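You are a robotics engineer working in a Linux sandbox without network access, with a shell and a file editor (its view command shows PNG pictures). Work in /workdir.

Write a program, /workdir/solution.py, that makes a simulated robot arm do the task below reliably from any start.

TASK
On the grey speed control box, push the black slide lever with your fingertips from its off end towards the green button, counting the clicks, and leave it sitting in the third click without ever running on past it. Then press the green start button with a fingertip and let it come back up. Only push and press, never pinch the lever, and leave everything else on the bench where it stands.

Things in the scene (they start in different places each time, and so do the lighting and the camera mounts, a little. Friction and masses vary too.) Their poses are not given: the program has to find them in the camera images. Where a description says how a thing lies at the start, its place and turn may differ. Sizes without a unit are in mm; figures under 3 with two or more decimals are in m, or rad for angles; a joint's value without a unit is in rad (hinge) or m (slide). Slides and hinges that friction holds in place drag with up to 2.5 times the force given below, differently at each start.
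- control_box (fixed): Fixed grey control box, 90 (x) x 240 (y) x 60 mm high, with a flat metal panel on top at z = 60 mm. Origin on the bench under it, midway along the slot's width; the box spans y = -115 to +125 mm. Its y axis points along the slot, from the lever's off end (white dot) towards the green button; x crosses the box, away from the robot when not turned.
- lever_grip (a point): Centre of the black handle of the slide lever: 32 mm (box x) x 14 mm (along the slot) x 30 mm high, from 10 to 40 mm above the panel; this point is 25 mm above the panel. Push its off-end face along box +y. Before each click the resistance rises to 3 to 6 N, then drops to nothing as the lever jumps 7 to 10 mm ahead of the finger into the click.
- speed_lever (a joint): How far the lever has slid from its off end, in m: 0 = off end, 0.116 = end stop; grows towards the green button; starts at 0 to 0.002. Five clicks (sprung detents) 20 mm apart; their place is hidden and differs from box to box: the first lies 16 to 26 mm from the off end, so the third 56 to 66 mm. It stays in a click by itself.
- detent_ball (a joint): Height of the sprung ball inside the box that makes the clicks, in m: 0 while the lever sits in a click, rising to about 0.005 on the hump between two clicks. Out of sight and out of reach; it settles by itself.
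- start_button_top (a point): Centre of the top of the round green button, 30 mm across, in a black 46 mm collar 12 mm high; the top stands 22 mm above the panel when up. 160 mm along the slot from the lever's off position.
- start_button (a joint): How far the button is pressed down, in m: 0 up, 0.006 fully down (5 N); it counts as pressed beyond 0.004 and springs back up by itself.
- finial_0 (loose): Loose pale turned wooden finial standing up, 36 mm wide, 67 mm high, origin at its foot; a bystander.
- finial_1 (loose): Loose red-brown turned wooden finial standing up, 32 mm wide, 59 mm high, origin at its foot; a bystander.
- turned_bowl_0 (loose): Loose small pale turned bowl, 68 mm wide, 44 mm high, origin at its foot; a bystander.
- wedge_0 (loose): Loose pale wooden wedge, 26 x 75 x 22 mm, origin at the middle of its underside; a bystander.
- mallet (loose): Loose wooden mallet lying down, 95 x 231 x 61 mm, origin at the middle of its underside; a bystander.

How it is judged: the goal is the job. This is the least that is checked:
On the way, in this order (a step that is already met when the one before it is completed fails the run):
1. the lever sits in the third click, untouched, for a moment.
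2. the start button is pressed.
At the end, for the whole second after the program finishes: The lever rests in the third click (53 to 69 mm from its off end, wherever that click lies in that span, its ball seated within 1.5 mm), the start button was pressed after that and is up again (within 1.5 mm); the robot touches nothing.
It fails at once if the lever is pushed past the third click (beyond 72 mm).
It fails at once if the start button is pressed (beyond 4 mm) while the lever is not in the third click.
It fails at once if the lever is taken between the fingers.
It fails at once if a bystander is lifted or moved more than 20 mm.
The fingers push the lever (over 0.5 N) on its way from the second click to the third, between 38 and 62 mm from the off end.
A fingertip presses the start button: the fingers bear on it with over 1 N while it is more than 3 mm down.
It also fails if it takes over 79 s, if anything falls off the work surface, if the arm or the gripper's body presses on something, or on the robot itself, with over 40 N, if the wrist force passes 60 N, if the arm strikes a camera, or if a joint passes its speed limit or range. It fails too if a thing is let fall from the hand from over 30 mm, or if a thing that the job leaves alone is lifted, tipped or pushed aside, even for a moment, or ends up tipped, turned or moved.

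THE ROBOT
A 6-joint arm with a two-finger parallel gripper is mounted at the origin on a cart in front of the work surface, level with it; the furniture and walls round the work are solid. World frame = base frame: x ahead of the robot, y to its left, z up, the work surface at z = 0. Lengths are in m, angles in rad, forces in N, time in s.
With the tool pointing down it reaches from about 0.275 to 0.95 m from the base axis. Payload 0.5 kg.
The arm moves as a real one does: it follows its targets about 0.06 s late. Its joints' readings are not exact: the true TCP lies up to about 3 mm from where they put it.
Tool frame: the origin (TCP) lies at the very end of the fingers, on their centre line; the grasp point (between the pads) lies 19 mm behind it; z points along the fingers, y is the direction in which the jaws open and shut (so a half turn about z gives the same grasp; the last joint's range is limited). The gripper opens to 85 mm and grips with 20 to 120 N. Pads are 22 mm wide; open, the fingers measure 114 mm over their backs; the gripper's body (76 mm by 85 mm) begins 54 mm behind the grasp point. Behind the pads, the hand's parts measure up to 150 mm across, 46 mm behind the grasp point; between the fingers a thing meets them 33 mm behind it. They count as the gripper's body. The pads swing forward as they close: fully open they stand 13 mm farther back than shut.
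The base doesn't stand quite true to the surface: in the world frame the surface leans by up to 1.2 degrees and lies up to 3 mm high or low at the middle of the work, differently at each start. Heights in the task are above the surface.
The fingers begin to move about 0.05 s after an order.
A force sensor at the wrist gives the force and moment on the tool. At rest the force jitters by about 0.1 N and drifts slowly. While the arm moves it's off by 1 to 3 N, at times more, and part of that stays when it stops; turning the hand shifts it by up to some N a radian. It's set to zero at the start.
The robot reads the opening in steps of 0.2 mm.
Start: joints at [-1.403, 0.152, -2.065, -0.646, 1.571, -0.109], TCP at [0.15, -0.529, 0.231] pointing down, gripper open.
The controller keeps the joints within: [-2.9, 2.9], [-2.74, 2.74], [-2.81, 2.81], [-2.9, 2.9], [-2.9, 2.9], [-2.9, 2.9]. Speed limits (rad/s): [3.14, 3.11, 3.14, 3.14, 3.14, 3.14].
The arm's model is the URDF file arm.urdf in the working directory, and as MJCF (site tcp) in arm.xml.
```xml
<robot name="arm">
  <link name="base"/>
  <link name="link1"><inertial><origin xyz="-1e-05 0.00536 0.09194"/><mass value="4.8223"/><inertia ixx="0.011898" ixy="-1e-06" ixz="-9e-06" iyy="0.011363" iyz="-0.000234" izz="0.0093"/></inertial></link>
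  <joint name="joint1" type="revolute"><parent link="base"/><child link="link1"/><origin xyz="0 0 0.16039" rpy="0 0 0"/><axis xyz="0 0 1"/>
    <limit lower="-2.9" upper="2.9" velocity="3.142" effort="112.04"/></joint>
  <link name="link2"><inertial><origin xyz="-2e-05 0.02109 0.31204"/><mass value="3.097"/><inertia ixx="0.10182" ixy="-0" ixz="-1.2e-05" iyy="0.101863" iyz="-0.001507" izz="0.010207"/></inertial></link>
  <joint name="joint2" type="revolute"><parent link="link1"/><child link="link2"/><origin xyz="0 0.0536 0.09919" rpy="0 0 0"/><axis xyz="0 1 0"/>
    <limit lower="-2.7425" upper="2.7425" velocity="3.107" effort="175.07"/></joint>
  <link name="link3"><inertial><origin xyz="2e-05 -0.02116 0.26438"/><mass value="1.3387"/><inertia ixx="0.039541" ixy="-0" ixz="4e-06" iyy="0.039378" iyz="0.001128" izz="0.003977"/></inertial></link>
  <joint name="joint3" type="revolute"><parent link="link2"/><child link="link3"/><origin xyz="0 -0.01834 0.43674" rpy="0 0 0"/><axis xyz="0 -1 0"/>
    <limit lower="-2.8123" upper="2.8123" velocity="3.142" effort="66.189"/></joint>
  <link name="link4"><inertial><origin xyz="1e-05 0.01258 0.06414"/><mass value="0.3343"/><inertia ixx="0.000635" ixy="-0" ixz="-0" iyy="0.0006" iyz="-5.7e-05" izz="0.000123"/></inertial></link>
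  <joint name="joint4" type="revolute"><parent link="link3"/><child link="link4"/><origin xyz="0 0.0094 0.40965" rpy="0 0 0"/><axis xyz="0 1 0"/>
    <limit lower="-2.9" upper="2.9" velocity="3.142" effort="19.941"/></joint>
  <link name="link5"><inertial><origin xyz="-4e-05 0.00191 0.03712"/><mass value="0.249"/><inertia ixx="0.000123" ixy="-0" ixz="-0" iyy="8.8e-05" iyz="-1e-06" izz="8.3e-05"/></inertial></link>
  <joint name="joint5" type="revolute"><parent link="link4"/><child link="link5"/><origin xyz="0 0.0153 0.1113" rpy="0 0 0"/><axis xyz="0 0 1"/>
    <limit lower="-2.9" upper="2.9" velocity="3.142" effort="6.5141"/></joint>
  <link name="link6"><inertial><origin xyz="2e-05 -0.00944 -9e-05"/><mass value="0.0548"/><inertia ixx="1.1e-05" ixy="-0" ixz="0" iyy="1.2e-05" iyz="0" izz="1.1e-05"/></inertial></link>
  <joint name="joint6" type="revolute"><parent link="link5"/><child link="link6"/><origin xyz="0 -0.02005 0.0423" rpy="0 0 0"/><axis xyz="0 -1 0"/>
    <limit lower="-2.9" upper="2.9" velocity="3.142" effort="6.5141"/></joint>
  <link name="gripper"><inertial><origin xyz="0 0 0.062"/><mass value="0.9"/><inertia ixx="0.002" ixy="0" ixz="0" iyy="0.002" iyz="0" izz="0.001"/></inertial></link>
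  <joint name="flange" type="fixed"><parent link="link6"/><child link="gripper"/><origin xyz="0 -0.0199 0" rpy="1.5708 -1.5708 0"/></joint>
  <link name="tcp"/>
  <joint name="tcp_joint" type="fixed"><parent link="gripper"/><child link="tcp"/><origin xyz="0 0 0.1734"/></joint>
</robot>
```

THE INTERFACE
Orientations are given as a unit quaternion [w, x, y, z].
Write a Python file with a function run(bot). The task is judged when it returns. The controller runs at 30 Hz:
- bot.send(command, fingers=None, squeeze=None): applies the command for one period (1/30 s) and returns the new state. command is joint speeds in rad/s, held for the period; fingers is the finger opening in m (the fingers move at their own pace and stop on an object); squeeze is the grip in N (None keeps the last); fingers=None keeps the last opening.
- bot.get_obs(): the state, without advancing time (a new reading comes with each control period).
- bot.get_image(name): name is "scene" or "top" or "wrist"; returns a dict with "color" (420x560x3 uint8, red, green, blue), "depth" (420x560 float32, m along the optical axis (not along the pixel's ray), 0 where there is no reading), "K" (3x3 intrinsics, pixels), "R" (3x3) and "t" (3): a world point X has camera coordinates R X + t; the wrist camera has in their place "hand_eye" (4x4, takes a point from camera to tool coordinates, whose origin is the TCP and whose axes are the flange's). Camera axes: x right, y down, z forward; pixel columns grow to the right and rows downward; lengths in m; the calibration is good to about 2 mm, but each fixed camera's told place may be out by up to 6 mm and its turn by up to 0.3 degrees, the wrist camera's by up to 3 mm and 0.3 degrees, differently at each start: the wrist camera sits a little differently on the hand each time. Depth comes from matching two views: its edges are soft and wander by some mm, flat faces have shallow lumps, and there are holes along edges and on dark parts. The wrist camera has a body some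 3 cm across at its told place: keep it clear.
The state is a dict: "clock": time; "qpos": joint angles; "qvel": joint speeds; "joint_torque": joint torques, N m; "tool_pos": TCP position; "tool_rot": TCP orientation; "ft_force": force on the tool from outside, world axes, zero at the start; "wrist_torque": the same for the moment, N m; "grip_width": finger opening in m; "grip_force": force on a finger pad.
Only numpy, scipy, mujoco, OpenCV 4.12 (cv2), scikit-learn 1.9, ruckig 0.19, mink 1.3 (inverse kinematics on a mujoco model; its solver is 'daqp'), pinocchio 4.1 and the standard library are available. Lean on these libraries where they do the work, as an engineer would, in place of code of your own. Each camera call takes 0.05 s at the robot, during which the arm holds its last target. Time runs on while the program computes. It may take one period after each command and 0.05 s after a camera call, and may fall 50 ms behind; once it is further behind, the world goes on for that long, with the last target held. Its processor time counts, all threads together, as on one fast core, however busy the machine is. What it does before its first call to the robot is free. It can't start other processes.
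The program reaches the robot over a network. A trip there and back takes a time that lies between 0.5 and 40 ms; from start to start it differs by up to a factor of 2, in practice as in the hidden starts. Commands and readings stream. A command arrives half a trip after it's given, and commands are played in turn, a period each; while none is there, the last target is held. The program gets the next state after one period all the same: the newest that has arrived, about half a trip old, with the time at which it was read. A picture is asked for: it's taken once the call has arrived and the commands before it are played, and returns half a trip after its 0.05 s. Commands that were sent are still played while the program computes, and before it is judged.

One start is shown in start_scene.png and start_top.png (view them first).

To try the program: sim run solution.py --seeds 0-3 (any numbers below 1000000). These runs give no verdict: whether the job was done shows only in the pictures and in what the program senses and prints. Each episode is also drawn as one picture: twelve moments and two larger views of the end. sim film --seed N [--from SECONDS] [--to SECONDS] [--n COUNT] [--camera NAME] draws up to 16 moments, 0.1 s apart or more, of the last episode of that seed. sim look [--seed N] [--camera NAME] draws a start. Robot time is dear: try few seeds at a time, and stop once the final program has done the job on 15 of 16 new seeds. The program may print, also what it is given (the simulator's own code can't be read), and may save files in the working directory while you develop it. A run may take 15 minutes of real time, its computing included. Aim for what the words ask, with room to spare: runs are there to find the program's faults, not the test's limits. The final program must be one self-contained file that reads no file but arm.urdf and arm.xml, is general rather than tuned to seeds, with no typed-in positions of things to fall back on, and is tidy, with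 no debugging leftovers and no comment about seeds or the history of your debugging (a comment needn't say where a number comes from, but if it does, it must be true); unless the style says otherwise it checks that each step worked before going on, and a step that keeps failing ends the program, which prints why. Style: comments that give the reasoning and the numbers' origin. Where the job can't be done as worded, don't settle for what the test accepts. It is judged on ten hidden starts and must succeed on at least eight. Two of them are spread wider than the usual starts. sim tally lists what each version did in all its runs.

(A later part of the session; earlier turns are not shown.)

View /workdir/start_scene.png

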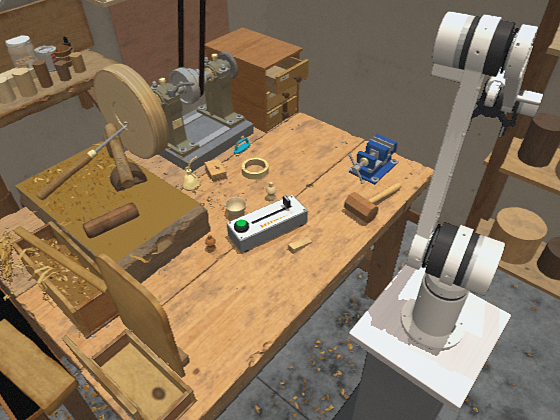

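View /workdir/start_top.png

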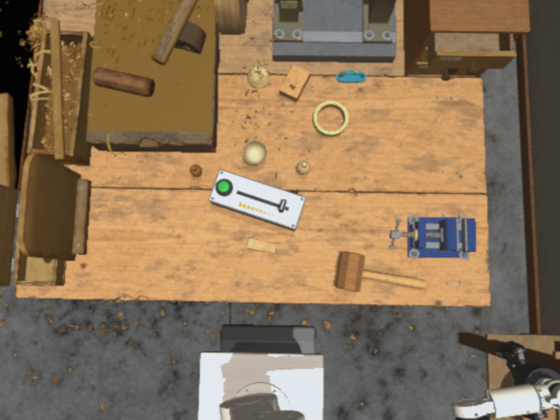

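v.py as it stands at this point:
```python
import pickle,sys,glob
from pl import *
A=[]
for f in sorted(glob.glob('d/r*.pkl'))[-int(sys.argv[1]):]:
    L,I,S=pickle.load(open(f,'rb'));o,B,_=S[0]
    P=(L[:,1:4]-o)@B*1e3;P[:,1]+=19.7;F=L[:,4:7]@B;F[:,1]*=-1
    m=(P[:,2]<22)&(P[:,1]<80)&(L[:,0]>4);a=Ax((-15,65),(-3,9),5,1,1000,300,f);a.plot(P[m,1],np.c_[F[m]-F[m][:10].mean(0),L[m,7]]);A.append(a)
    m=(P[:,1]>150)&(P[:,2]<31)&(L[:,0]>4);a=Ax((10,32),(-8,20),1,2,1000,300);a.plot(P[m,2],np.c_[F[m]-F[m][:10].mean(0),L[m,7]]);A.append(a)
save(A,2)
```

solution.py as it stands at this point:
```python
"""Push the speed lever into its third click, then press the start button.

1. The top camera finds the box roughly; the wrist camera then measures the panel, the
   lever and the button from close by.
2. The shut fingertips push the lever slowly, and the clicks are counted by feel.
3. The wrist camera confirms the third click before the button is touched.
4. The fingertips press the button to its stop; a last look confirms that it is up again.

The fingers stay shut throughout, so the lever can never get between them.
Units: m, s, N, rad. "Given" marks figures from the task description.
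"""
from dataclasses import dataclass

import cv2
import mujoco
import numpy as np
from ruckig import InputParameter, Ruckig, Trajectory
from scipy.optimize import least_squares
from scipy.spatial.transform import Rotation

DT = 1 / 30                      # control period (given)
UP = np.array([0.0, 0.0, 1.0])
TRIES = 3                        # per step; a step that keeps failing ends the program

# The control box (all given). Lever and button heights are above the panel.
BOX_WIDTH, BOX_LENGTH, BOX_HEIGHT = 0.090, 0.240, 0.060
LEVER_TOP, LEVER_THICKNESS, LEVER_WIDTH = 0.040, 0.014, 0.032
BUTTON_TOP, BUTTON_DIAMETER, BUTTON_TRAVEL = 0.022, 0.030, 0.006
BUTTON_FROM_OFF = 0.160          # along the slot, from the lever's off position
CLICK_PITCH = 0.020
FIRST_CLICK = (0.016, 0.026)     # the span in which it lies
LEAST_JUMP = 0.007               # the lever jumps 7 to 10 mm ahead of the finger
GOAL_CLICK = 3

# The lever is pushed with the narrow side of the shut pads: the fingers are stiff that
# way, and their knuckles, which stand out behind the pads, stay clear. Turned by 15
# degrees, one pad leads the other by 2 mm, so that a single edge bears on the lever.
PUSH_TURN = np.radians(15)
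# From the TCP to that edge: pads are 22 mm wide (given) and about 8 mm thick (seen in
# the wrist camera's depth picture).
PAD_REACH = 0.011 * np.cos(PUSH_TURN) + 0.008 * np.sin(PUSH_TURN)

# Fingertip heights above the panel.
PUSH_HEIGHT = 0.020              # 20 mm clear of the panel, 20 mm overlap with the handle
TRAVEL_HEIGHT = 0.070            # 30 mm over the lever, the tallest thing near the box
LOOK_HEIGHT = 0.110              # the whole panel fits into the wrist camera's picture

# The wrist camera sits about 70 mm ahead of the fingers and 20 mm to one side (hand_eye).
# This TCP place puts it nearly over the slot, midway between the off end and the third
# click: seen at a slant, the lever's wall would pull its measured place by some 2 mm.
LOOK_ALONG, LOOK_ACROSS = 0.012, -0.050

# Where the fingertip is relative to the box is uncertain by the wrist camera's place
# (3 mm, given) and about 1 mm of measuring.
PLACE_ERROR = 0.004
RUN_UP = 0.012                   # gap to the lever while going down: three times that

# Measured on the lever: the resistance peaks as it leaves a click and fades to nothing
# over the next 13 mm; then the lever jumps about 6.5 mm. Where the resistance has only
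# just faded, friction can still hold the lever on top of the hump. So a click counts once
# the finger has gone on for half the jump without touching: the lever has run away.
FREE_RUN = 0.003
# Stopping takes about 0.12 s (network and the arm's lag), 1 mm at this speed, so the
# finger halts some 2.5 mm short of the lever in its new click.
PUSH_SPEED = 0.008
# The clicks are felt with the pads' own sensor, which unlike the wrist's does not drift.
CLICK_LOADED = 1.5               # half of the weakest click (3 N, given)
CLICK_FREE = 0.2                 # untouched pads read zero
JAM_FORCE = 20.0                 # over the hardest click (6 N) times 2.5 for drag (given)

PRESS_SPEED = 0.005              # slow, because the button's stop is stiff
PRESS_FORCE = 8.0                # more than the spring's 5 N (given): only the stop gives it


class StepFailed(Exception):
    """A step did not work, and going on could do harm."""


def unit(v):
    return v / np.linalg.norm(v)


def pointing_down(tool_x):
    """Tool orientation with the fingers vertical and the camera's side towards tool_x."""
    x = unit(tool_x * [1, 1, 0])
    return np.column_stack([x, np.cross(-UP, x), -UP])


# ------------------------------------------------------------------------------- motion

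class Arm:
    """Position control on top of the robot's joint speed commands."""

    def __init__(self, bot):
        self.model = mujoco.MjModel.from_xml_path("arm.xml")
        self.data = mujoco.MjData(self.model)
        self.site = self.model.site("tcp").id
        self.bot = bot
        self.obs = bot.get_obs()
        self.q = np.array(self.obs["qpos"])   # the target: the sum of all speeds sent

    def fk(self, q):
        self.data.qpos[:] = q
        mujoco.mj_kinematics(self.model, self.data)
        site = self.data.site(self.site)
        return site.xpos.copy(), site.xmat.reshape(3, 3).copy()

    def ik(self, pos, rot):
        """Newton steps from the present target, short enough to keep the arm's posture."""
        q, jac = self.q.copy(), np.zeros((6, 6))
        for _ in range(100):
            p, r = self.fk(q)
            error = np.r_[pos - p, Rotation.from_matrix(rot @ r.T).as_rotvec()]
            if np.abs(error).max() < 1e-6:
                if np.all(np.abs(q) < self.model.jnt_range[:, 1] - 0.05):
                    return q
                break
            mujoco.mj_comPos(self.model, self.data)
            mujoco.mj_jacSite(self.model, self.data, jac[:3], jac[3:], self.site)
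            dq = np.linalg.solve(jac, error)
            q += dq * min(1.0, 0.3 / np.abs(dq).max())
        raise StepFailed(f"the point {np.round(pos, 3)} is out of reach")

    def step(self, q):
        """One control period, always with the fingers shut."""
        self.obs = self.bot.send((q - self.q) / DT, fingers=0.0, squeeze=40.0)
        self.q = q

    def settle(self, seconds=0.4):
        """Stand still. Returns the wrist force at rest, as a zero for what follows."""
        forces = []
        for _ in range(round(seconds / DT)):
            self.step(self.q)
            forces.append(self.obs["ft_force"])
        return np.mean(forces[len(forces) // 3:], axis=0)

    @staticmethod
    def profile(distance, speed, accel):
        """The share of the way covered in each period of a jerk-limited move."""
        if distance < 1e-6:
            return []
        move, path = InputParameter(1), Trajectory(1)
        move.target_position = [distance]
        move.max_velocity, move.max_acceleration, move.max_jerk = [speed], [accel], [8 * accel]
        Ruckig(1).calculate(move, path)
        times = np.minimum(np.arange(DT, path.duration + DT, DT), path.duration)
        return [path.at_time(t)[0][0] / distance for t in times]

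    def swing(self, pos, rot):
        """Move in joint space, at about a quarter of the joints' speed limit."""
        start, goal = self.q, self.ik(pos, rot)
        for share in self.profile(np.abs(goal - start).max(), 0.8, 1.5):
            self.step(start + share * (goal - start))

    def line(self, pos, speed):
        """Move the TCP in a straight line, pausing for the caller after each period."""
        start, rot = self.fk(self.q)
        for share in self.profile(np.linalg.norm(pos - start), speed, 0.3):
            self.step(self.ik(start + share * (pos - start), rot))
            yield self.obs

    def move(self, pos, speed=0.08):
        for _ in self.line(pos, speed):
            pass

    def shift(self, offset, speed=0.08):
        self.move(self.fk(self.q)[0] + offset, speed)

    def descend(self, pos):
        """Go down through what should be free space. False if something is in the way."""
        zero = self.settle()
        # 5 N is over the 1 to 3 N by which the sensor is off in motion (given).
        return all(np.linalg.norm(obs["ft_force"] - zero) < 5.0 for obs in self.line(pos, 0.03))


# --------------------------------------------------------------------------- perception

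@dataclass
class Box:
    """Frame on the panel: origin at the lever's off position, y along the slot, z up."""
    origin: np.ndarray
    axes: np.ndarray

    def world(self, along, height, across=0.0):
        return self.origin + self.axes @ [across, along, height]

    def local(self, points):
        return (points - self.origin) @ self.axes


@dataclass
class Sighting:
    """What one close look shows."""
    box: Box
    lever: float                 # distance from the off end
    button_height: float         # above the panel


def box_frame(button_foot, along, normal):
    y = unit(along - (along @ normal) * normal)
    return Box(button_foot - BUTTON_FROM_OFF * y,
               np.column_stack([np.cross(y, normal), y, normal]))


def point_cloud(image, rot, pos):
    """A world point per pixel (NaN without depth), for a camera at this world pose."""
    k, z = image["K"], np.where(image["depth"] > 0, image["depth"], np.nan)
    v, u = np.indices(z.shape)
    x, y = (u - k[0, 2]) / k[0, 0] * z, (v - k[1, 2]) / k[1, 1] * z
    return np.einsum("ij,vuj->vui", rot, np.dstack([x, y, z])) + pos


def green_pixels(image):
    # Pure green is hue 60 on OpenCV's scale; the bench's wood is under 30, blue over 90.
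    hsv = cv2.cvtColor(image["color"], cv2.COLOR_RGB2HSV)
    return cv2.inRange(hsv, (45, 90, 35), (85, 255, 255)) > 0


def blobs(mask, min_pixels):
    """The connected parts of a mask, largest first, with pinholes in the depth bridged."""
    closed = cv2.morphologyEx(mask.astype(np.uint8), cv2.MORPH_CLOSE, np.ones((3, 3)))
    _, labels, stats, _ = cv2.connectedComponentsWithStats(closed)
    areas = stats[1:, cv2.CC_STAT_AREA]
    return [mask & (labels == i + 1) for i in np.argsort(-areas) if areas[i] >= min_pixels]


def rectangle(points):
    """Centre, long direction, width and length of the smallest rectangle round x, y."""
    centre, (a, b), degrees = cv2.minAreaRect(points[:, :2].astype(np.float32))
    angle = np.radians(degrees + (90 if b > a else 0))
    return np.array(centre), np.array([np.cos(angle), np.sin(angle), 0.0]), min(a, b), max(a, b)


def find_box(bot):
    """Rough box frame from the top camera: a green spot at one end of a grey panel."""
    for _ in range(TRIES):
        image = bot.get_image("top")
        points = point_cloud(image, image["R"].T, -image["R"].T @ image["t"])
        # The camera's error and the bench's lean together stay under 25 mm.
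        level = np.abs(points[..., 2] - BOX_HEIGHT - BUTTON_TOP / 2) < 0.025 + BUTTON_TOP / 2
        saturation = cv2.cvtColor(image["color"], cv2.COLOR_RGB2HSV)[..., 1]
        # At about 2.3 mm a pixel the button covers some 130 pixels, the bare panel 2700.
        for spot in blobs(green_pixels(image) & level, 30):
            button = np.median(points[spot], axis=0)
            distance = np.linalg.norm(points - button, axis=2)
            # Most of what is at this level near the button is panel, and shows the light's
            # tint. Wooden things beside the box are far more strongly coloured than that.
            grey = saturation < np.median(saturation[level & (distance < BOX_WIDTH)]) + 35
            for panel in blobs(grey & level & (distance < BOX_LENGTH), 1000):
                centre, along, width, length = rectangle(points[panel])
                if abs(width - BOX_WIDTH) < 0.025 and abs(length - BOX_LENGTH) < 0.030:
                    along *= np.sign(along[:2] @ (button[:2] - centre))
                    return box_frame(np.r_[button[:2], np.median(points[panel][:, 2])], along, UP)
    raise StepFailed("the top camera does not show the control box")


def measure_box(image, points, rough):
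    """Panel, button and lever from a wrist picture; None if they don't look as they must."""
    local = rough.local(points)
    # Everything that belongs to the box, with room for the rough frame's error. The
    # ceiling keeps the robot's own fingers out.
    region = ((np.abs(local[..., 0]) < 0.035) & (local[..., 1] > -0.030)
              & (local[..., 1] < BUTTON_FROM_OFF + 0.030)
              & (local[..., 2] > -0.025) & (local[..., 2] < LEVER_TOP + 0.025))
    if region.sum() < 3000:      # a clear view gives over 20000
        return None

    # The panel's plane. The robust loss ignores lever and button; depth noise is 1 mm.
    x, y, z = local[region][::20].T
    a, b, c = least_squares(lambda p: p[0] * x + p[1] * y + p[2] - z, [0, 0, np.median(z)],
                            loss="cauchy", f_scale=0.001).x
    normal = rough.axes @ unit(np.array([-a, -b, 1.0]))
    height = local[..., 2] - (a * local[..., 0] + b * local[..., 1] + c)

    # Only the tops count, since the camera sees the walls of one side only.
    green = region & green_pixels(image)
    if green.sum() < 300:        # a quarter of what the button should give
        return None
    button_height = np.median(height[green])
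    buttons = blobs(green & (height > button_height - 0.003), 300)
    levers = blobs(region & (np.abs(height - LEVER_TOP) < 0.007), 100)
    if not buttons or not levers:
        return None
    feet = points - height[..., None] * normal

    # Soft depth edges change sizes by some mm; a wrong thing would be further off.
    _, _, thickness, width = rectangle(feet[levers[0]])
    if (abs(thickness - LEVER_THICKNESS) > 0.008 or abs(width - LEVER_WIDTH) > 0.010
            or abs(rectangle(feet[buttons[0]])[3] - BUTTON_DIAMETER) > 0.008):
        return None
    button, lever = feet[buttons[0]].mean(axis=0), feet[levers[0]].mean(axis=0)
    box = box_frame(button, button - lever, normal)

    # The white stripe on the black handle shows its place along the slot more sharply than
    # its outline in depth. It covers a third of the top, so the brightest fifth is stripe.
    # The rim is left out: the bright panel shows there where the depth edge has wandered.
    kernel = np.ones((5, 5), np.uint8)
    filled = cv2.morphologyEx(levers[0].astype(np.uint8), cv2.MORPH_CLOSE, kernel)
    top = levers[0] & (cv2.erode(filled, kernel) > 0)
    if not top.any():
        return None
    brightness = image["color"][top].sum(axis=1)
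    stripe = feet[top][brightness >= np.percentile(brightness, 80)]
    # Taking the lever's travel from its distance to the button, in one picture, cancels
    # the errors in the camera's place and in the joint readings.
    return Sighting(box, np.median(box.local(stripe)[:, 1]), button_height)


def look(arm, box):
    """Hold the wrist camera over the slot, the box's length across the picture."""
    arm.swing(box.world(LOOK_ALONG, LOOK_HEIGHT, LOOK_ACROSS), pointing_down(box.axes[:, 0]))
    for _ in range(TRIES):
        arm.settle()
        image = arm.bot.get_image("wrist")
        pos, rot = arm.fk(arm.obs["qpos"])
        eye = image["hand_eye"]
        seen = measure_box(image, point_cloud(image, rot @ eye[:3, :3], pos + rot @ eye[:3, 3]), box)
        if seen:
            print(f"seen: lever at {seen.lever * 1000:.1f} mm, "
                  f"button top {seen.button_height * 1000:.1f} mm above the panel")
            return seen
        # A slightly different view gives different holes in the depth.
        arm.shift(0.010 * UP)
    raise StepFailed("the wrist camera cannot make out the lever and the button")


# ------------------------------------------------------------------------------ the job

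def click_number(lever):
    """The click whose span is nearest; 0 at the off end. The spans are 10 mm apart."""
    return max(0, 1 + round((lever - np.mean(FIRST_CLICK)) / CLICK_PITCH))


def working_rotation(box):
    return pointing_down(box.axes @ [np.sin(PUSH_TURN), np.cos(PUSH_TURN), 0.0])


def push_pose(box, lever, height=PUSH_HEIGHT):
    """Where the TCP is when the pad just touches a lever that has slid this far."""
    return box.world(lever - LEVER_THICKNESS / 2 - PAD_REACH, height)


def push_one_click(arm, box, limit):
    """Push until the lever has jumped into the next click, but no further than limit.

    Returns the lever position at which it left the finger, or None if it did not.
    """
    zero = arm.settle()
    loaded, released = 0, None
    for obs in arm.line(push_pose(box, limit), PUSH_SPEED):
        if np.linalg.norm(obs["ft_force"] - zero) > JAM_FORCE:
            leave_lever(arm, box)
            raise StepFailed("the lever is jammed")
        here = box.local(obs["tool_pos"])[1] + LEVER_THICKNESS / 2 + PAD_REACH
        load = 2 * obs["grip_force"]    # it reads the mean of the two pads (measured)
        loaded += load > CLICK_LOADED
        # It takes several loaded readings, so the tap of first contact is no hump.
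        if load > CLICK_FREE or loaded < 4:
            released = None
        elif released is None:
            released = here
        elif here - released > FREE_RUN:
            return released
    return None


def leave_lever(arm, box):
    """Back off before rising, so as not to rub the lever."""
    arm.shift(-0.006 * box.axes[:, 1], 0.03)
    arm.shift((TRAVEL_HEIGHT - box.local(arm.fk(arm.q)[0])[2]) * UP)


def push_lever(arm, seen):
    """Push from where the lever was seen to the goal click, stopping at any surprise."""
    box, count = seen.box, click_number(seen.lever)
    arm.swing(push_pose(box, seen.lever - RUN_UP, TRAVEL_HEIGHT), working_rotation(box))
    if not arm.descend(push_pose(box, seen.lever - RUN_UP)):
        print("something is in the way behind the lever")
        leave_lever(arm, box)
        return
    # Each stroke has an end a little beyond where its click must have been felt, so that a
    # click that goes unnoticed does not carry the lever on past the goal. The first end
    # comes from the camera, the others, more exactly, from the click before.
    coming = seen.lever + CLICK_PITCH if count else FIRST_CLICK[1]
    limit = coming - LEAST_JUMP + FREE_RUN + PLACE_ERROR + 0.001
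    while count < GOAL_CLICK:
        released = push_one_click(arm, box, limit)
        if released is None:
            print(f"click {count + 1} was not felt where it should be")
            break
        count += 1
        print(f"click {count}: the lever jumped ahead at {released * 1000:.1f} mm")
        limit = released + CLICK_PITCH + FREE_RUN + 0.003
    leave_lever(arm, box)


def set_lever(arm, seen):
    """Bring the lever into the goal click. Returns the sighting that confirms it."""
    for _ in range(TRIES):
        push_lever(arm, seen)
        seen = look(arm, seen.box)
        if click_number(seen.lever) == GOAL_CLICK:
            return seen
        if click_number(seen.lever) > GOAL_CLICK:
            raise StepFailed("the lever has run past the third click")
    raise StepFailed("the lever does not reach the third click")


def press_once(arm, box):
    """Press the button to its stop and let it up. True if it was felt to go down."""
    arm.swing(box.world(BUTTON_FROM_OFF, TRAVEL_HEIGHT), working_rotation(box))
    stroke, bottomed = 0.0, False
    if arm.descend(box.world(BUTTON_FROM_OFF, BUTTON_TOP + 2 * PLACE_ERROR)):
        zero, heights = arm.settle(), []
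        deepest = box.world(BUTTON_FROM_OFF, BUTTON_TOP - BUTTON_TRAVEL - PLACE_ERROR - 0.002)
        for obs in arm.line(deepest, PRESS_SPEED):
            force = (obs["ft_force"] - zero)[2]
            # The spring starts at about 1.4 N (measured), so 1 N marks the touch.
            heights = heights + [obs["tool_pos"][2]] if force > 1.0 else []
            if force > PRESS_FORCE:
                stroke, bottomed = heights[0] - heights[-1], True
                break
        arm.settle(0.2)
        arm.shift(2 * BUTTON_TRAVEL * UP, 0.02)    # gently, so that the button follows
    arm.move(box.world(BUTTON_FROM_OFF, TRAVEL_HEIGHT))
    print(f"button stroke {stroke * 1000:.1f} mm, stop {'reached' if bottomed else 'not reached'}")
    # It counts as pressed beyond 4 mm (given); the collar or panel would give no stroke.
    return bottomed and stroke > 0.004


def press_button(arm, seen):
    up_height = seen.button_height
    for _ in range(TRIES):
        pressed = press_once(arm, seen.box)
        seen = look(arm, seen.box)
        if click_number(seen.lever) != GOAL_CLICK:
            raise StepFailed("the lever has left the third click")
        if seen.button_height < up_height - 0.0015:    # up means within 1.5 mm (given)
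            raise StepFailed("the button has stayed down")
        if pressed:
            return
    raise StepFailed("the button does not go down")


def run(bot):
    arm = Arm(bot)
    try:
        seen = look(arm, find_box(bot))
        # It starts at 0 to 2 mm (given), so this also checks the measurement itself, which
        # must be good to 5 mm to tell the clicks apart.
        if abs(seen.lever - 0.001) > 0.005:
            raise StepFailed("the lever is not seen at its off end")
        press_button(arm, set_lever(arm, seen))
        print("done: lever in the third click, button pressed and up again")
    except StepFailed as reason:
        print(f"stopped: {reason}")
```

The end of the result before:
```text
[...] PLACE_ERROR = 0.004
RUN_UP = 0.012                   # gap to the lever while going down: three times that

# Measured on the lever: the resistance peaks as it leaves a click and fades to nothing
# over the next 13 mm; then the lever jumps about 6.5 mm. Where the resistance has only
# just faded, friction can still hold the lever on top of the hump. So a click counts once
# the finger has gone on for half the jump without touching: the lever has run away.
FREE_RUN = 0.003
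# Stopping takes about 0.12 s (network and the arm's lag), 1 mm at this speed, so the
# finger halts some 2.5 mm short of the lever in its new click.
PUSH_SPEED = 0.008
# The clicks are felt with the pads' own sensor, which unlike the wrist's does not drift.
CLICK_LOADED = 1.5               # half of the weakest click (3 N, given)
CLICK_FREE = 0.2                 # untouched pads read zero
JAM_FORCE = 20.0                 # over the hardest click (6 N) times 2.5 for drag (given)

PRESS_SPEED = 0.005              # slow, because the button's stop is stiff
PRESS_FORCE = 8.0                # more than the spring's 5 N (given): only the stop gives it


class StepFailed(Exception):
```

```bash
cd /workdir; sim run solution.py --seeds 100-107
```

```text
seed 100: ran (34.63 s)
  peaks (forces smoothed over 0.04 s; joint_speed as a share of its limit): {'wrist_N': 14.5, 'joint_speed': 0.26}
  printed:
    seen: lever at 1.9 mm, button top 20.7 mm above the panel
    click 1: the lever jumped ahead at 17.6 mm
    click 2: the lever jumped ahead at 37.5 mm
    click 3: the lever jumped ahead at 57.6 mm
    seen: lever at 63.0 mm, button top 20.8 mm above the panel
    button stroke 6.1 mm, stop reached
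    seen: lever at 62.8 mm, button top 20.8 mm above the panel
    done: lever in the third click, button pressed and up again
seed 101: ran (34.87 s)
  peaks (forces smoothed over 0.04 s; joint_speed as a share of its limit): {'wrist_N': 13.36, 'joint_speed': 0.26}
  printed:
    seen: lever at 1.5 mm, button top 20.7 mm above the panel
    click 1: the lever jumped ahead at 19.5 mm
    click 2: the lever jumped ahead at 39.6 mm
    click 3: the lever jumped ahead at 59.4 mm
    seen: lever at 66.1 mm, button top 20.7 mm above the panel
    button stroke 6.1 mm, stop reached
    seen: lever at 66.2 mm, button top 20.4 mm above the panel
    done: lever in the third click, button pressed and up again
seed 102: ran (34.08 s)
  peaks (forces smoothed over 0.04 s; joint_speed as a share of its limit): {'wrist_N': 15.51, 'joint_speed': 0.26}
  printed:
    seen: lever at 2.0 mm, button top 20.6 mm above the panel
    click 1: the lever jumped ahead at 17.3 mm
    click 2: the lever jumped ahead at 37.3 mm
    click 3: the lever jumped ahead at 57.5 mm
    seen: lever at 62.2 mm, button top 20.4 mm above the panel
    button stroke 6.2 mm, stop reached
    seen: lever at 62.4 mm, button top 20.5 mm above the panel
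    done: lever in the third click, button pressed and up again
seed 103: ran (34.28 s)
  peaks (forces smoothed over 0.04 s; joint_speed as a share of its limit): {'wrist_N': 14.44, 'joint_speed': 0.26}
  printed:
    seen: lever at 0.7 mm, button top 21.1 mm above the panel
    click 1: the lever jumped ahead at 18.1 mm
    click 2: the lever jumped ahead at 38.1 mm
    click 3: the lever jumped ahead at 58.2 mm
    seen: lever at 64.2 mm, button top 21.0 mm above the panel
    button stroke 6.1 mm, stop reached
    seen: lever at 64.1 mm, button top 21.0 mm above the panel
    done: lever in the third click, button pressed and up again
seed 104: ran (34.66 s)
  peaks (forces smoothed over 0.04 s; joint_speed as a share of its limit): {'wrist_N': 14.4, 'joint_speed': 0.26}
  printed:
    seen: lever at 1.4 mm, button top 20.8 mm above the panel
    click 1: the lever jumped ahead at 18.1 mm
    click 2: the lever jumped ahead at 38.2 mm
    click 3: the lever jumped ahead at 58.0 mm
    seen: lever at 64.4 mm, button top 20.7 mm above the panel
    button stroke 6.1 mm, stop reached
    seen: lever at 64.0 mm, button top 20.7 mm above the panel
    done: lever in the third click, button pressed and up again
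seed 105: ran (35.12 s)
  peaks (forces smoothed over 0.04 s; joint_speed as a share of its limit): {'wrist_N': 16.72, 'joint_speed': 0.26}
  printed:
    seen: lever at 2.8 mm, button top 20.6 mm above the panel
    click 1: the lever jumped ahead at 21.7 mm
    click 2: the lever jumped ahead at 41.8 mm
    click 3: the lever jumped ahead at 61.8 mm
    seen: lever at 64.1 mm, button top 20.4 mm above the panel
    button stroke 6.2 mm, stop reached
    seen: lever at 64.6 mm, button top 20.4 mm above the panel
    done: lever in the third click, button pressed and up again
seed 106: ran (35.18 s)
  peaks (forces smoothed over 0.04 s; joint_speed as a share of its limit): {'wrist_N': 14.39, 'joint_speed': 0.26}
  printed:
    seen: lever at 3.3 mm, button top 20.5 mm above the panel
    click 1: the lever jumped ahead at 20.6 mm
    click 2: the lever jumped ahead at 40.6 mm
    click 3: the lever jumped ahead at 60.7 mm
    seen: lever at 66.8 mm, button top 20.4 mm above the panel
    button stroke 6.2 mm, stop reached
    seen: lever at 66.7 mm, button top 20.4 mm above the panel
    done: lever in the third click, button pressed and up again
seed 107: ran (34.27 s)
  peaks (forces smoothed over 0.04 s; joint_speed as a share of its limit): {'wrist_N': 14.48, 'joint_speed': 0.26}
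  printed:
    seen: lever at 2.5 mm, button top 20.9 mm above the panel
    click 1: the lever jumped ahead at 19.0 mm
    click 2: the lever jumped ahead at 39.1 mm
    click 3: the lever jumped ahead at 59.1 mm
    seen: lever at 63.9 mm, button top 20.7 mm above the panel
    button stroke 6.1 mm, stop reached
    seen: lever at 63.7 mm, button top 20.8 mm above the panel
    done: lever in the third click, button pressed and up again
seed 100 drawn, picture: /workdir/pics/film_18_100.png
seed 101 drawn, picture: /workdir/pics/film_18_101.png
seed 102 drawn, picture: /workdir/pics/film_18_102.png
seed 103 drawn, picture: /workdir/pics/film_18_103.png
seed 104 drawn, picture: /workdir/pics/film_18_104.png
seed 105 drawn, picture: /workdir/pics/film_18_105.png
seed 106 drawn, picture: /workdir/pics/film_18_106.png
seed 107 drawn, picture: /workdir/pics/film_18_107.png
8 run
```

```bash
cd /workdir; cat solution.py wrap.txt > dev.py; sim run dev.py --seeds 105; python v.py 1
```

View /workdir/m.png

```text
seed 105: ran (35.12 s)
  peaks (forces smoothed over 0.04 s; joint_speed as a share of its limit): {'wrist_N': 16.72, 'joint_speed': 0.26}
  printed:
    seen: lever at 2.8 mm, button top 20.6 mm above the panel
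    click 1: the lever jumped ahead at 21.7 mm
    click 2: the lever jumped ahead at 41.8 mm
    click 3: the lever jumped ahead at 61.8 mm
    seen: lever at 64.1 mm, button top 20.4 mm above the panel
    button stroke 6.2 mm, stop reached
    seen: lever at 64.6 mm, button top 20.4 mm above the panel
    done: lever in the third click, button pressed and up again
    d/r1799214728856.pkl
seed 105 drawn, picture: /workdir/pics/film_19_105.png
1 run
```

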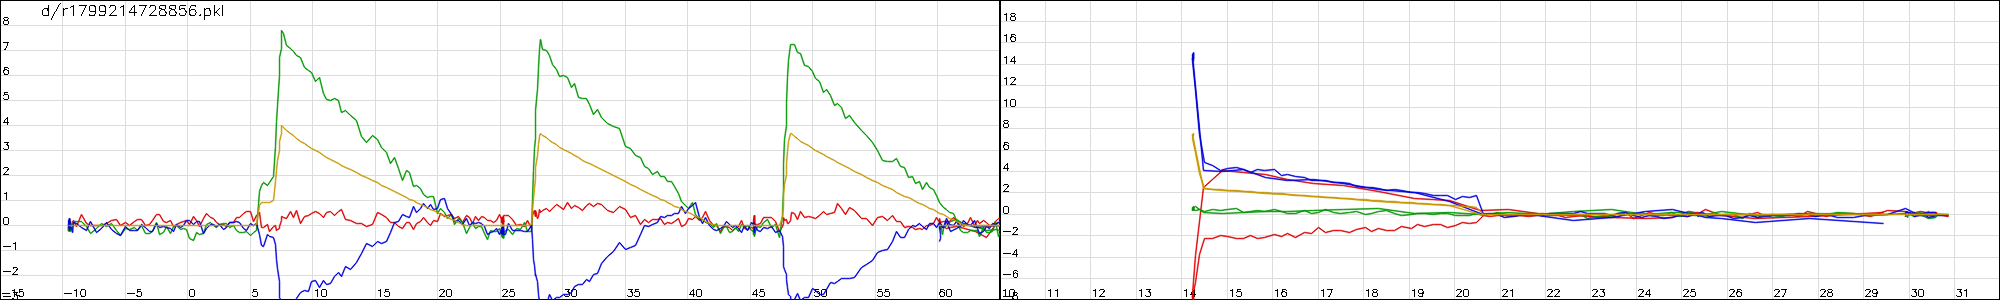

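```bash
cd /workdir; python - <<'E'
s=open('solution.py').read()
def rep(a,b):
    global s
    assert s.count(a)==1,a
    s=s.replace(a,b)
def between(a,b,new):
    global s
    i=s.index(a);j=s.index(b,i);s=s[:i]+new+s[j:]
between("# Measured on the lever","# The clicks are felt",'''# Measured on the lever: the resistance peaks as it leaves a click and fades to nothing
# over the next 13 to 14.5 mm; then the lever jumps the remaining 5.5 to 7 mm. Where the
# resistance has only just faded, friction can still hold the lever on top of the hump. So
# a click counts once the finger has gone on for about half the jump without touching.
FREE_RUN = 0.003
# Stopping takes about 0.12 s (network and the arm's lag), 1 mm at this speed, so the
# finger halts short of the lever in its new click.
PUSH_SPEED = 0.008
''')
between("        # It takes several loaded readings","    return None\n\n\ndef leave_lever",'''        if loaded < 4:                  # the tap of first contact is no hump
            continue
        if released is not None:
            # More drag means a shorter jump. If the finger meets the lever again after a
            # clear gap, it has caught up with it in the click, and must stop there too.
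            gap = here - released
            if gap > FREE_RUN or (gap > FREE_RUN / 3 and load > CLICK_FREE):
                return released
        if load > CLICK_FREE:
            released = None
        elif released is None:
            released = here
''')
open('solution.py','w').write(s)
E
(cat solution.py; echo "FREE_RUN=0.009"; cat wrap.txt) > dev.py; sim run dev.py --seeds 105; python v.py 1
```

View /workdir/m.png

```text
seed 105: ran (35.45 s)
  peaks (forces smoothed over 0.04 s; joint_speed as a share of its limit): {'wrist_N': 14.6, 'joint_speed': 0.26}
  printed:
    seen: lever at 2.8 mm, button top 20.6 mm above the panel
    click 1: the lever jumped ahead at 21.7 mm
    click 2: the lever jumped ahead at 41.8 mm
    click 3: the lever jumped ahead at 61.9 mm
    seen: lever at 64.1 mm, button top 20.3 mm above the panel
    button stroke 6.0 mm, stop reached
    seen: lever at 64.3 mm, button top 20.5 mm above the panel
    done: lever in the third click, button pressed and up again
    d/r1799214784016.pkl
seed 105 drawn, picture: /workdir/pics/film_20_105.png
1 run
```

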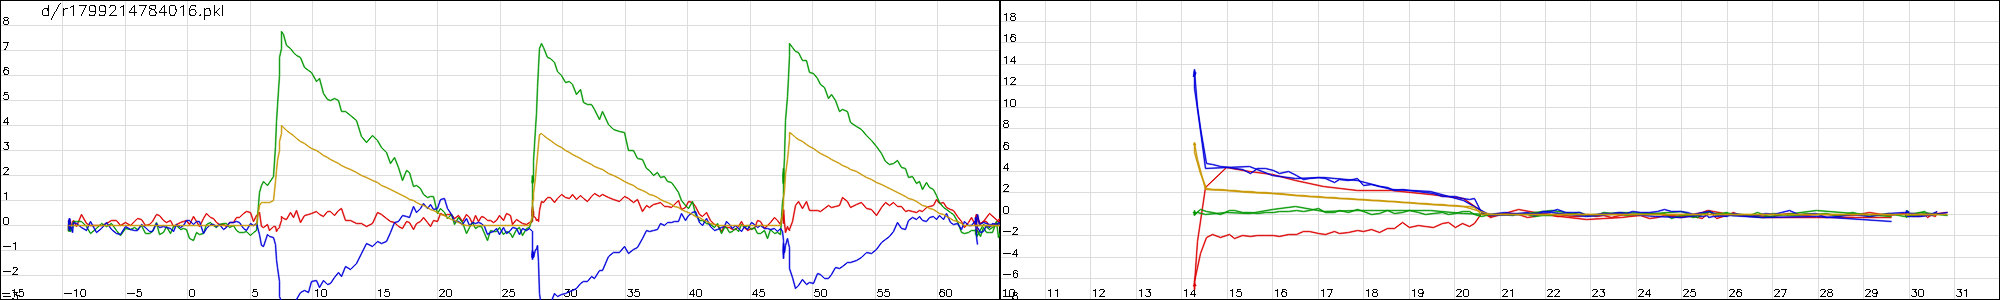

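```bash
cd /workdir; sim run solution.py --seeds 200-207 > f1.txt; grep -c "done:" f1.txt; grep -E "stopped|not felt|in the way|not reached" f1.txt || sim run solution.py --seeds 208-215 > f2.txt; cat f1.txt f2.txt | grep -v -E "printed|drawn" | sed -E 's/peaks.*limit\)://; s/the lever jumped ahead at//; s/above the panel//; s/seen: lever at/L/; s/button top/B/; s/: lever in the third.*//' | tr -s ' ' | tr -d '\n' | sed 's/seed/\nseed/g'; echo; grep drawn f1.txt f2.txt | head -2
```

```text
8

seed 200: ran (34.55 s) {'wrist_N': 12.33, 'joint_speed': 0.26} L 1.3 mm, B 20.5 mm  click 1: 14.9 mm click 2: 35.1 mm click 3: 54.9 mm L 62.5 mm, B 20.6 mm  button stroke 6.2 mm, stop reached L 62.6 mm, B 20.5 mm  done
seed 201: ran (34.37 s) {'wrist_N': 13.72, 'joint_speed': 0.26} L 0.7 mm, B 21.0 mm  click 1: 16.8 mm click 2: 36.8 mm click 3: 56.9 mm L 61.6 mm, B 21.0 mm  button stroke 6.1 mm, stop reached L 61.7 mm, B 21.1 mm  done
seed 202: ran (34.87 s) {'wrist_N': 12.98, 'joint_speed': 0.26} L 2.1 mm, B 20.4 mm  click 1: 16.5 mm click 2: 36.7 mm click 3: 56.5 mm L 62.8 mm, B 20.5 mm  button stroke 6.0 mm, stop reached L 63.3 mm, B 20.5 mm  done
seed 203: ran (34.0 s) {'wrist_N': 14.54, 'joint_speed': 0.26} L 0.4 mm, B 20.8 mm  click 1: 15.6 mm click 2: 35.7 mm click 3: 55.5 mm L 62.2 mm, B 20.9 mm  button stroke 6.0 mm, stop reached L 62.3 mm, B 20.8 mm  done
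seed 204: ran (34.43 s) {'wrist_N': 14.04, 'joint_speed': 0.26} L 0.9 mm, B 20.5 mm  click 1: 17.1 mm click 2: 37.2 mm click 3: 57.3 mm L 65.8 mm, B 20.7 mm  button stroke 6.0 mm, stop reached L 65.7 mm, B 20.6 mm  done
seed 205: ran (34.42 s) {'wrist_N': 13.38, 'joint_speed': 0.26} L 1.5 mm, B 20.6 mm  click 1: 13.4 mm click 2: 33.5 mm click 3: 53.6 mm L 60.5 mm, B 20.6 mm  button stroke 6.1 mm, stop reached L 60.6 mm, B 20.6 mm  done
seed 206: ran (34.57 s) {'wrist_N': 13.87, 'joint_speed': 0.26} L 1.4 mm, B 20.7 mm  click 1: 16.1 mm click 2: 36.2 mm click 3: 56.3 mm L 62.5 mm, B 20.7 mm  button stroke 6.1 mm, stop reached L 62.2 mm, B 20.9 mm  done
seed 207: ran (34.69 s) {'wrist_N': 15.17, 'joint_speed': 0.26} L 1.7 mm, B 20.4 mm  click 1: 15.2 mm click 2: 35.3 mm click 3: 55.2 mm L 62.4 mm, B 20.4 mm  button stroke 6.1 mm, stop reached L 62.5 mm, B 20.3 mm  done8 run
seed 208: ran (35.29 s) {'wrist_N': 13.55, 'joint_speed': 0.26} L 0.2 mm, B 20.9 mm  click 1: 19.0 mm click 2: 39.1 mm click 3: 59.2 mm L 64.7 mm, B 20.9 mm  button stroke 6.1 mm, stop reached L 64.3 mm, B 20.7 mm  done
seed 209: ran (35.38 s) {'wrist_N': 13.54, 'joint_speed': 0.26} L 2.1 mm, B 20.7 mm  click 1: 18.5 mm click 2: 38.6 mm click 3: 58.4 mm L 64.1 mm, B 20.7 mm  button stroke 6.1 mm, stop reached L 64.5 mm, B 20.6 mm  done
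seed 210: ran (35.0 s) {'wrist_N': 14.21, 'joint_speed': 0.26} L 0.6 mm, B 20.7 mm  click 1: 17.7 mm click 2: 37.5 mm click 3: 57.7 mm L 61.5 mm, B 21.0 mm  button stroke 6.1 mm, stop reached L 61.8 mm, B 20.8 mm  done
seed 211: ran (34.88 s) {'wrist_N': 15.18, 'joint_speed': 0.26} L 1.2 mm, B 20.7 mm  click 1: 22.1 mm click 2: 42.2 mm click 3: 62.2 mm L 67.0 mm, B 20.6 mm  button stroke 5.9 mm, stop reached L 67.1 mm, B 20.6 mm  done
seed 212: ran (34.73 s) {'wrist_N': 13.24, 'joint_speed': 0.26} L 1.5 mm, B 20.5 mm  click 1: 13.6 mm click 2: 33.7 mm click 3: 53.8 mm L 61.8 mm, B 20.6 mm  button stroke 6.1 mm, stop reached L 61.8 mm, B 20.6 mm  done
seed 213: ran (35.05 s) {'wrist_N': 15.74, 'joint_speed': 0.26} L 2.2 mm, B 20.8 mm  click 1: 19.6 mm click 2: 39.7 mm click 3: 59.6 mm L 65.4 mm, B 20.6 mm  button stroke 6.2 mm, stop reached L 65.3 mm, B 20.6 mm  done
seed 214: ran (34.46 s) {'wrist_N': 15.87, 'joint_speed': 0.26} L 2.6 mm, B 20.7 mm  click 1: 21.2 mm click 2: 41.2 mm click 3: 61.3 mm L 65.2 mm, B 20.7 mm  button stroke 6.2 mm, stop reached L 65.5 mm, B 20.6 mm  done
seed 215: ran (34.46 s) {'wrist_N': 13.38, 'joint_speed': 0.26} L 0.6 mm, B 21.0 mm  click 1: 14.6 mm click 2: 34.6 mm click 3: 54.7 mm L 61.8 mm, B 20.7 mm  button stroke 6.1 mm, stop reached L 61.9 mm, B 20.6 mm  done8 run
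f1.txt:seed 200 drawn, picture: /workdir/pics/film_28_200.png
f1.txt:seed 201 drawn, picture: /workdir/pics/film_28_201.png
```

```bash
cd /workdir; python - <<'E'
import cv2,glob,numpy as np
T=[]
for s in range(200,216):
    im=cv2.imread(glob.glob(f'pics/film_*_{s}.png')[0])
    a=im[60:190,80:240];b=im[510:640,980:1140]
    T.append(cv2.resize(np.hstack([a,b]),None,fx=1.6,fy=1.6,interpolation=cv2.INTER_CUBIC))
cv2.imwrite('m.png',np.vstack([np.hstack(T[i:i+4]) for i in range(0,16,4)]))
E
sim tally; sed -n '/^def click_number/,$p' solution.py; rm -rf cap.py dev.py base.py t.py v.py pl.py wrap.txt m2.png d __pycache__
```

View /workdir/m.png

```text
version 1, cap.py: 1 runs, on seeds 1; peak wrist force 0 N, highest fall 0 mm, largest shift of a thing to be left alone 0 mm
version 2, cap.py: 1 runs, on seeds 1; peak wrist force 1 N, highest fall 0 mm, largest shift of a thing to be left alone 0 mm
version 3, cap.py: 1 runs, on seeds 2; peak wrist force 14 N, highest fall 0 mm, largest shift of a thing to be left alone 0 mm
version 4, dev.py: 2 runs, on seeds 2-3; peak wrist force 15 N, highest fall 0 mm, largest shift of a thing to be left alone 0 mm
version 5, dev.py: 4 runs, on seeds 2-5; peak wrist force 15 N, highest fall 0 mm, largest shift of a thing to be left alone 0 mm
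version 6, dev.py: 1 runs, on seeds 6; peak wrist force 15 N, highest fall 0 mm, largest shift of a thing to be left alone 0 mm
version 7, solution.py: 8 runs, on seeds 100-107; peak wrist force 17 N, highest fall 0 mm, largest shift of a thing to be left alone 0 mm
version 8, dev.py: 1 runs, on seeds 105; peak wrist force 17 N, highest fall 0 mm, largest shift of a thing to be left alone 0 mm
version 9, dev.py: 1 runs, on seeds 105; peak wrist force 15 N, highest fall 0 mm, largest shift of a thing to be left alone 0 mm
version 10, solution.py as it stands: 16 runs, on seeds 200-215; peak wrist force 16 N, highest fall 0 mm, largest shift of a thing to be left alone 0 mm
def click_number(lever):
    """The click whose span is nearest; 0 at the off end. The spans are 10 mm apart."""
    return max(0, 1 + round((lever - np.mean(FIRST_CLICK)) / CLICK_PITCH))


def working_rotation(box):
    return pointing_down(box.axes @ [np.sin(PUSH_TURN), np.cos(PUSH_TURN), 0.0])


def push_pose(box, lever, height=PUSH_HEIGHT):
    """Where the TCP is when the pad just touches a lever that has slid this far."""
    return box.world(lever - LEVER_THICKNESS / 2 - PAD_REACH, height)


def push_one_click(arm, box, limit):
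    """Push until the lever has jumped into the next click, but no further than limit.

    Returns the lever position at which it left the finger, or None if it did not.
    """
    zero = arm.settle()
    loaded, released = 0, None
    for obs in arm.line(push_pose(box, limit), PUSH_SPEED):
        if np.linalg.norm(obs["ft_force"] - zero) > JAM_FORCE:
            leave_lever(arm, box)
            raise StepFailed("the lever is jammed")
        here = box.local(obs["tool_pos"])[1] + LEVER_THICKNESS / 2 + PAD_REACH
        load = 2 * obs["grip_force"]    # it reads the mean of the two pads (measured)
        loaded += load > CLICK_LOADED
        if loaded < 4:                  # the tap of first contact is no hump
            continue
        if released is not None:
            # More drag means a shorter jump. If the finger meets the lever again after a
            # clear gap, it has caught up with it in the click, and must stop there too.
            gap = here - released
            if gap > FREE_RUN or (gap > FREE_RUN / 3 and load > CLICK_FREE):
                return released
        if load > CLICK_FREE:
            released = None
        elif released is None:
            released = here
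    return None


def leave_lever(arm, box):
    """Back off before rising, so as not to rub the lever."""
    arm.shift(-0.006 * box.axes[:, 1], 0.03)
    arm.shift((TRAVEL_HEIGHT - box.local(arm.fk(arm.q)[0])[2]) * UP)


def push_lever(arm, seen):
    """Push from where the lever was seen to the goal click, stopping at any surprise."""
    box, count = seen.box, click_number(seen.lever)
    arm.swing(push_pose(box, seen.lever - RUN_UP, TRAVEL_HEIGHT), working_rotation(box))
    if not arm.descend(push_pose(box, seen.lever - RUN_UP)):
        print("something is in the way behind the lever")
        leave_lever(arm, box)
        return
    # Each stroke has an end a little beyond where its click must have been felt, so that a
    # click that goes unnoticed does not carry the lever on past the goal. The first end
    # comes from the camera, the others, more exactly, from the click before.
    coming = seen.lever + CLICK_PITCH if count else FIRST_CLICK[1]
    limit = coming - LEAST_JUMP + FREE_RUN + PLACE_ERROR + 0.001
    while count < GOAL_CLICK:
        released = push_one_click(arm, box, limit)
        if released is None:
            print(f"click {count + 1} was not felt where it should be")
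            break
        count += 1
        print(f"click {count}: the lever jumped ahead at {released * 1000:.1f} mm")
        limit = released + CLICK_PITCH + FREE_RUN + 0.003
    leave_lever(arm, box)


def set_lever(arm, seen):
    """Bring the lever into the goal click. Returns the sighting that confirms it."""
    for _ in range(TRIES):
        push_lever(arm, seen)
        seen = look(arm, seen.box)
        if click_number(seen.lever) == GOAL_CLICK:
            return seen
        if click_number(seen.lever) > GOAL_CLICK:
            raise StepFailed("the lever has run past the third click")
    raise StepFailed("the lever does not reach the third click")


def press_once(arm, box):
    """Press the button to its stop and let it up. True if it was felt to go down."""
    arm.swing(box.world(BUTTON_FROM_OFF, TRAVEL_HEIGHT), working_rotation(box))
    stroke, bottomed = 0.0, False
    if arm.descend(box.world(BUTTON_FROM_OFF, BUTTON_TOP + 2 * PLACE_ERROR)):
        zero, heights = arm.settle(), []
        deepest = box.world(BUTTON_FROM_OFF, BUTTON_TOP - BUTTON_TRAVEL - PLACE_ERROR - 0.002)
        for obs in arm.line(deepest, PRESS_SPEED):
            force = (obs["ft_force"] - zero)[2]
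            # The spring starts at about 1.4 N (measured), so 1 N marks the touch.
            heights = heights + [obs["tool_pos"][2]] if force > 1.0 else []
            if force > PRESS_FORCE:
                stroke, bottomed = heights[0] - heights[-1], True
                break
        arm.settle(0.2)
        arm.shift(2 * BUTTON_TRAVEL * UP, 0.02)    # gently, so that the button follows
    arm.move(box.world(BUTTON_FROM_OFF, TRAVEL_HEIGHT))
    print(f"button stroke {stroke * 1000:.1f} mm, stop {'reached' if bottomed else 'not reached'}")
    # It counts as pressed beyond 4 mm (given); the collar or panel would give no stroke.
    return bottomed and stroke > 0.004


def press_button(arm, seen):
    up_height = seen.button_height
    for _ in range(TRIES):
        pressed = press_once(arm, seen.box)
        seen = look(arm, seen.box)
        if click_number(seen.lever) != GOAL_CLICK:
            raise StepFailed("the lever has left the third click")
        if seen.button_height < up_height - 0.0015:    # up means within 1.5 mm (given)
            raise StepFailed("the button has stayed down")
        if pressed:
            return
    raise StepFailed("the button does not go down")


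def run(bot):
    arm = Arm(bot)
    try:
        seen = look(arm, find_box(bot))
        # It starts at 0 to 2 mm (given), so this also checks the measurement itself, which
        # must be good to 5 mm to tell the clicks apart.
        if abs(seen.lever - 0.001) > 0.005:
            raise StepFailed("the lever is not seen at its off end")
        press_button(arm, set_lever(arm, seen))
        print("done: lever in the third click, button pressed and up again")
    except StepFailed as reason:
        print(f"stopped: {reason}")
```

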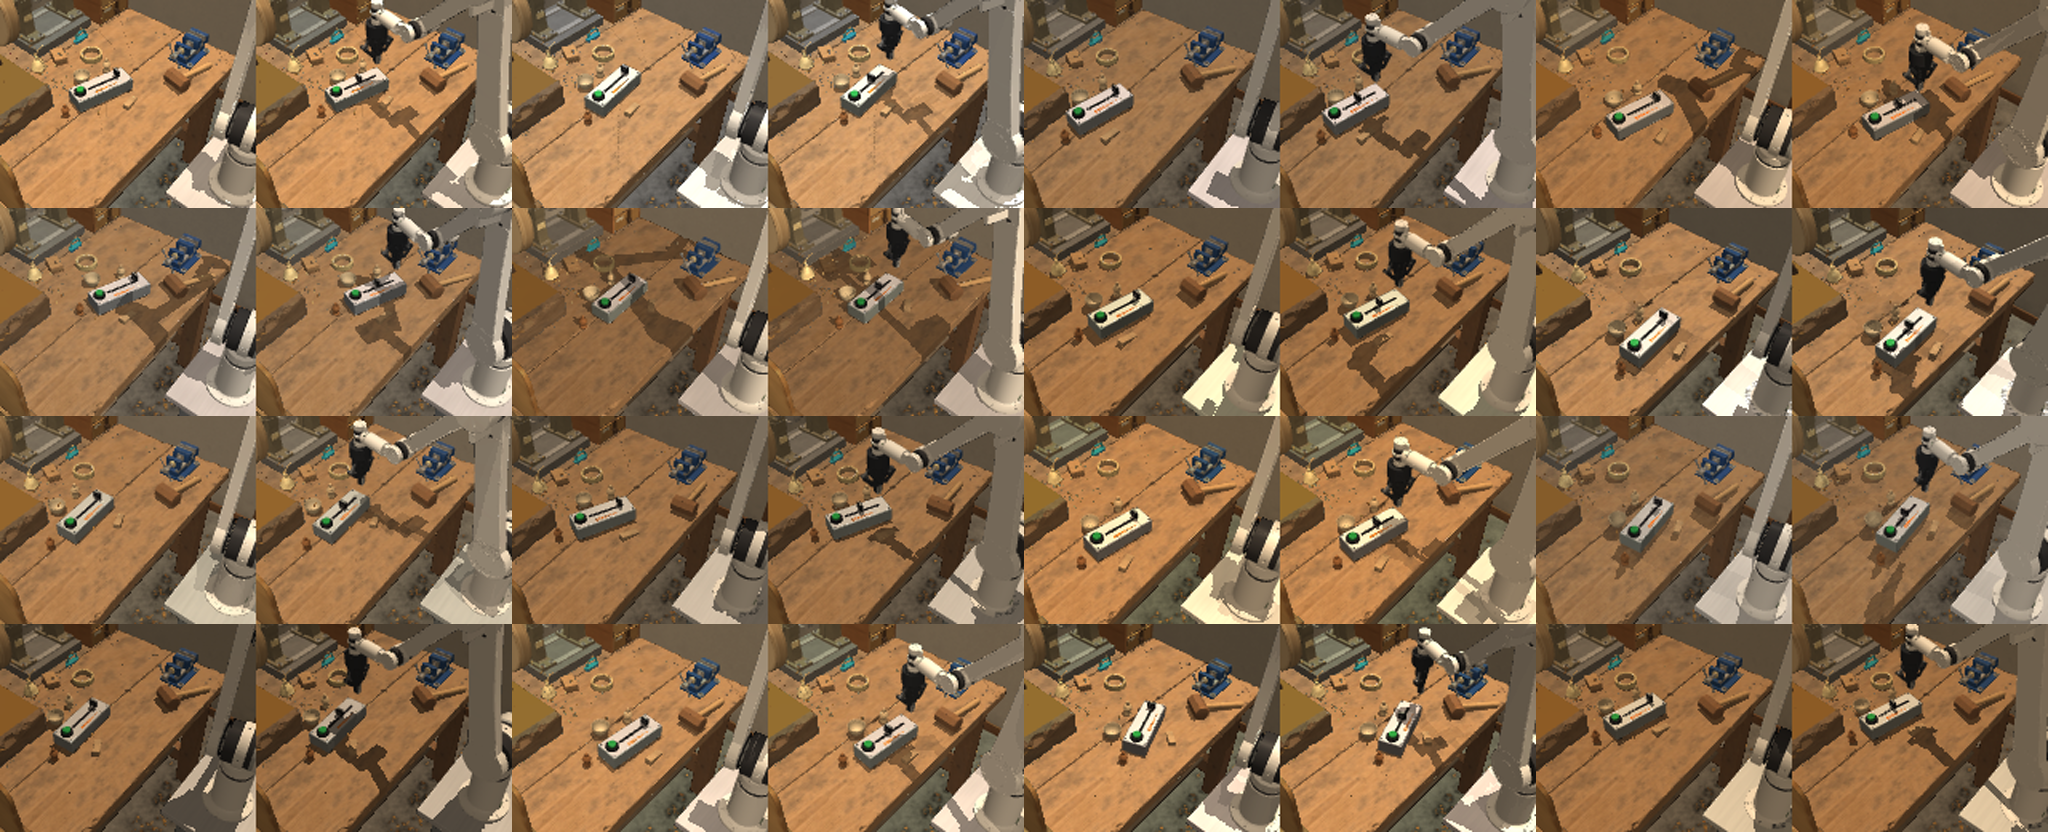

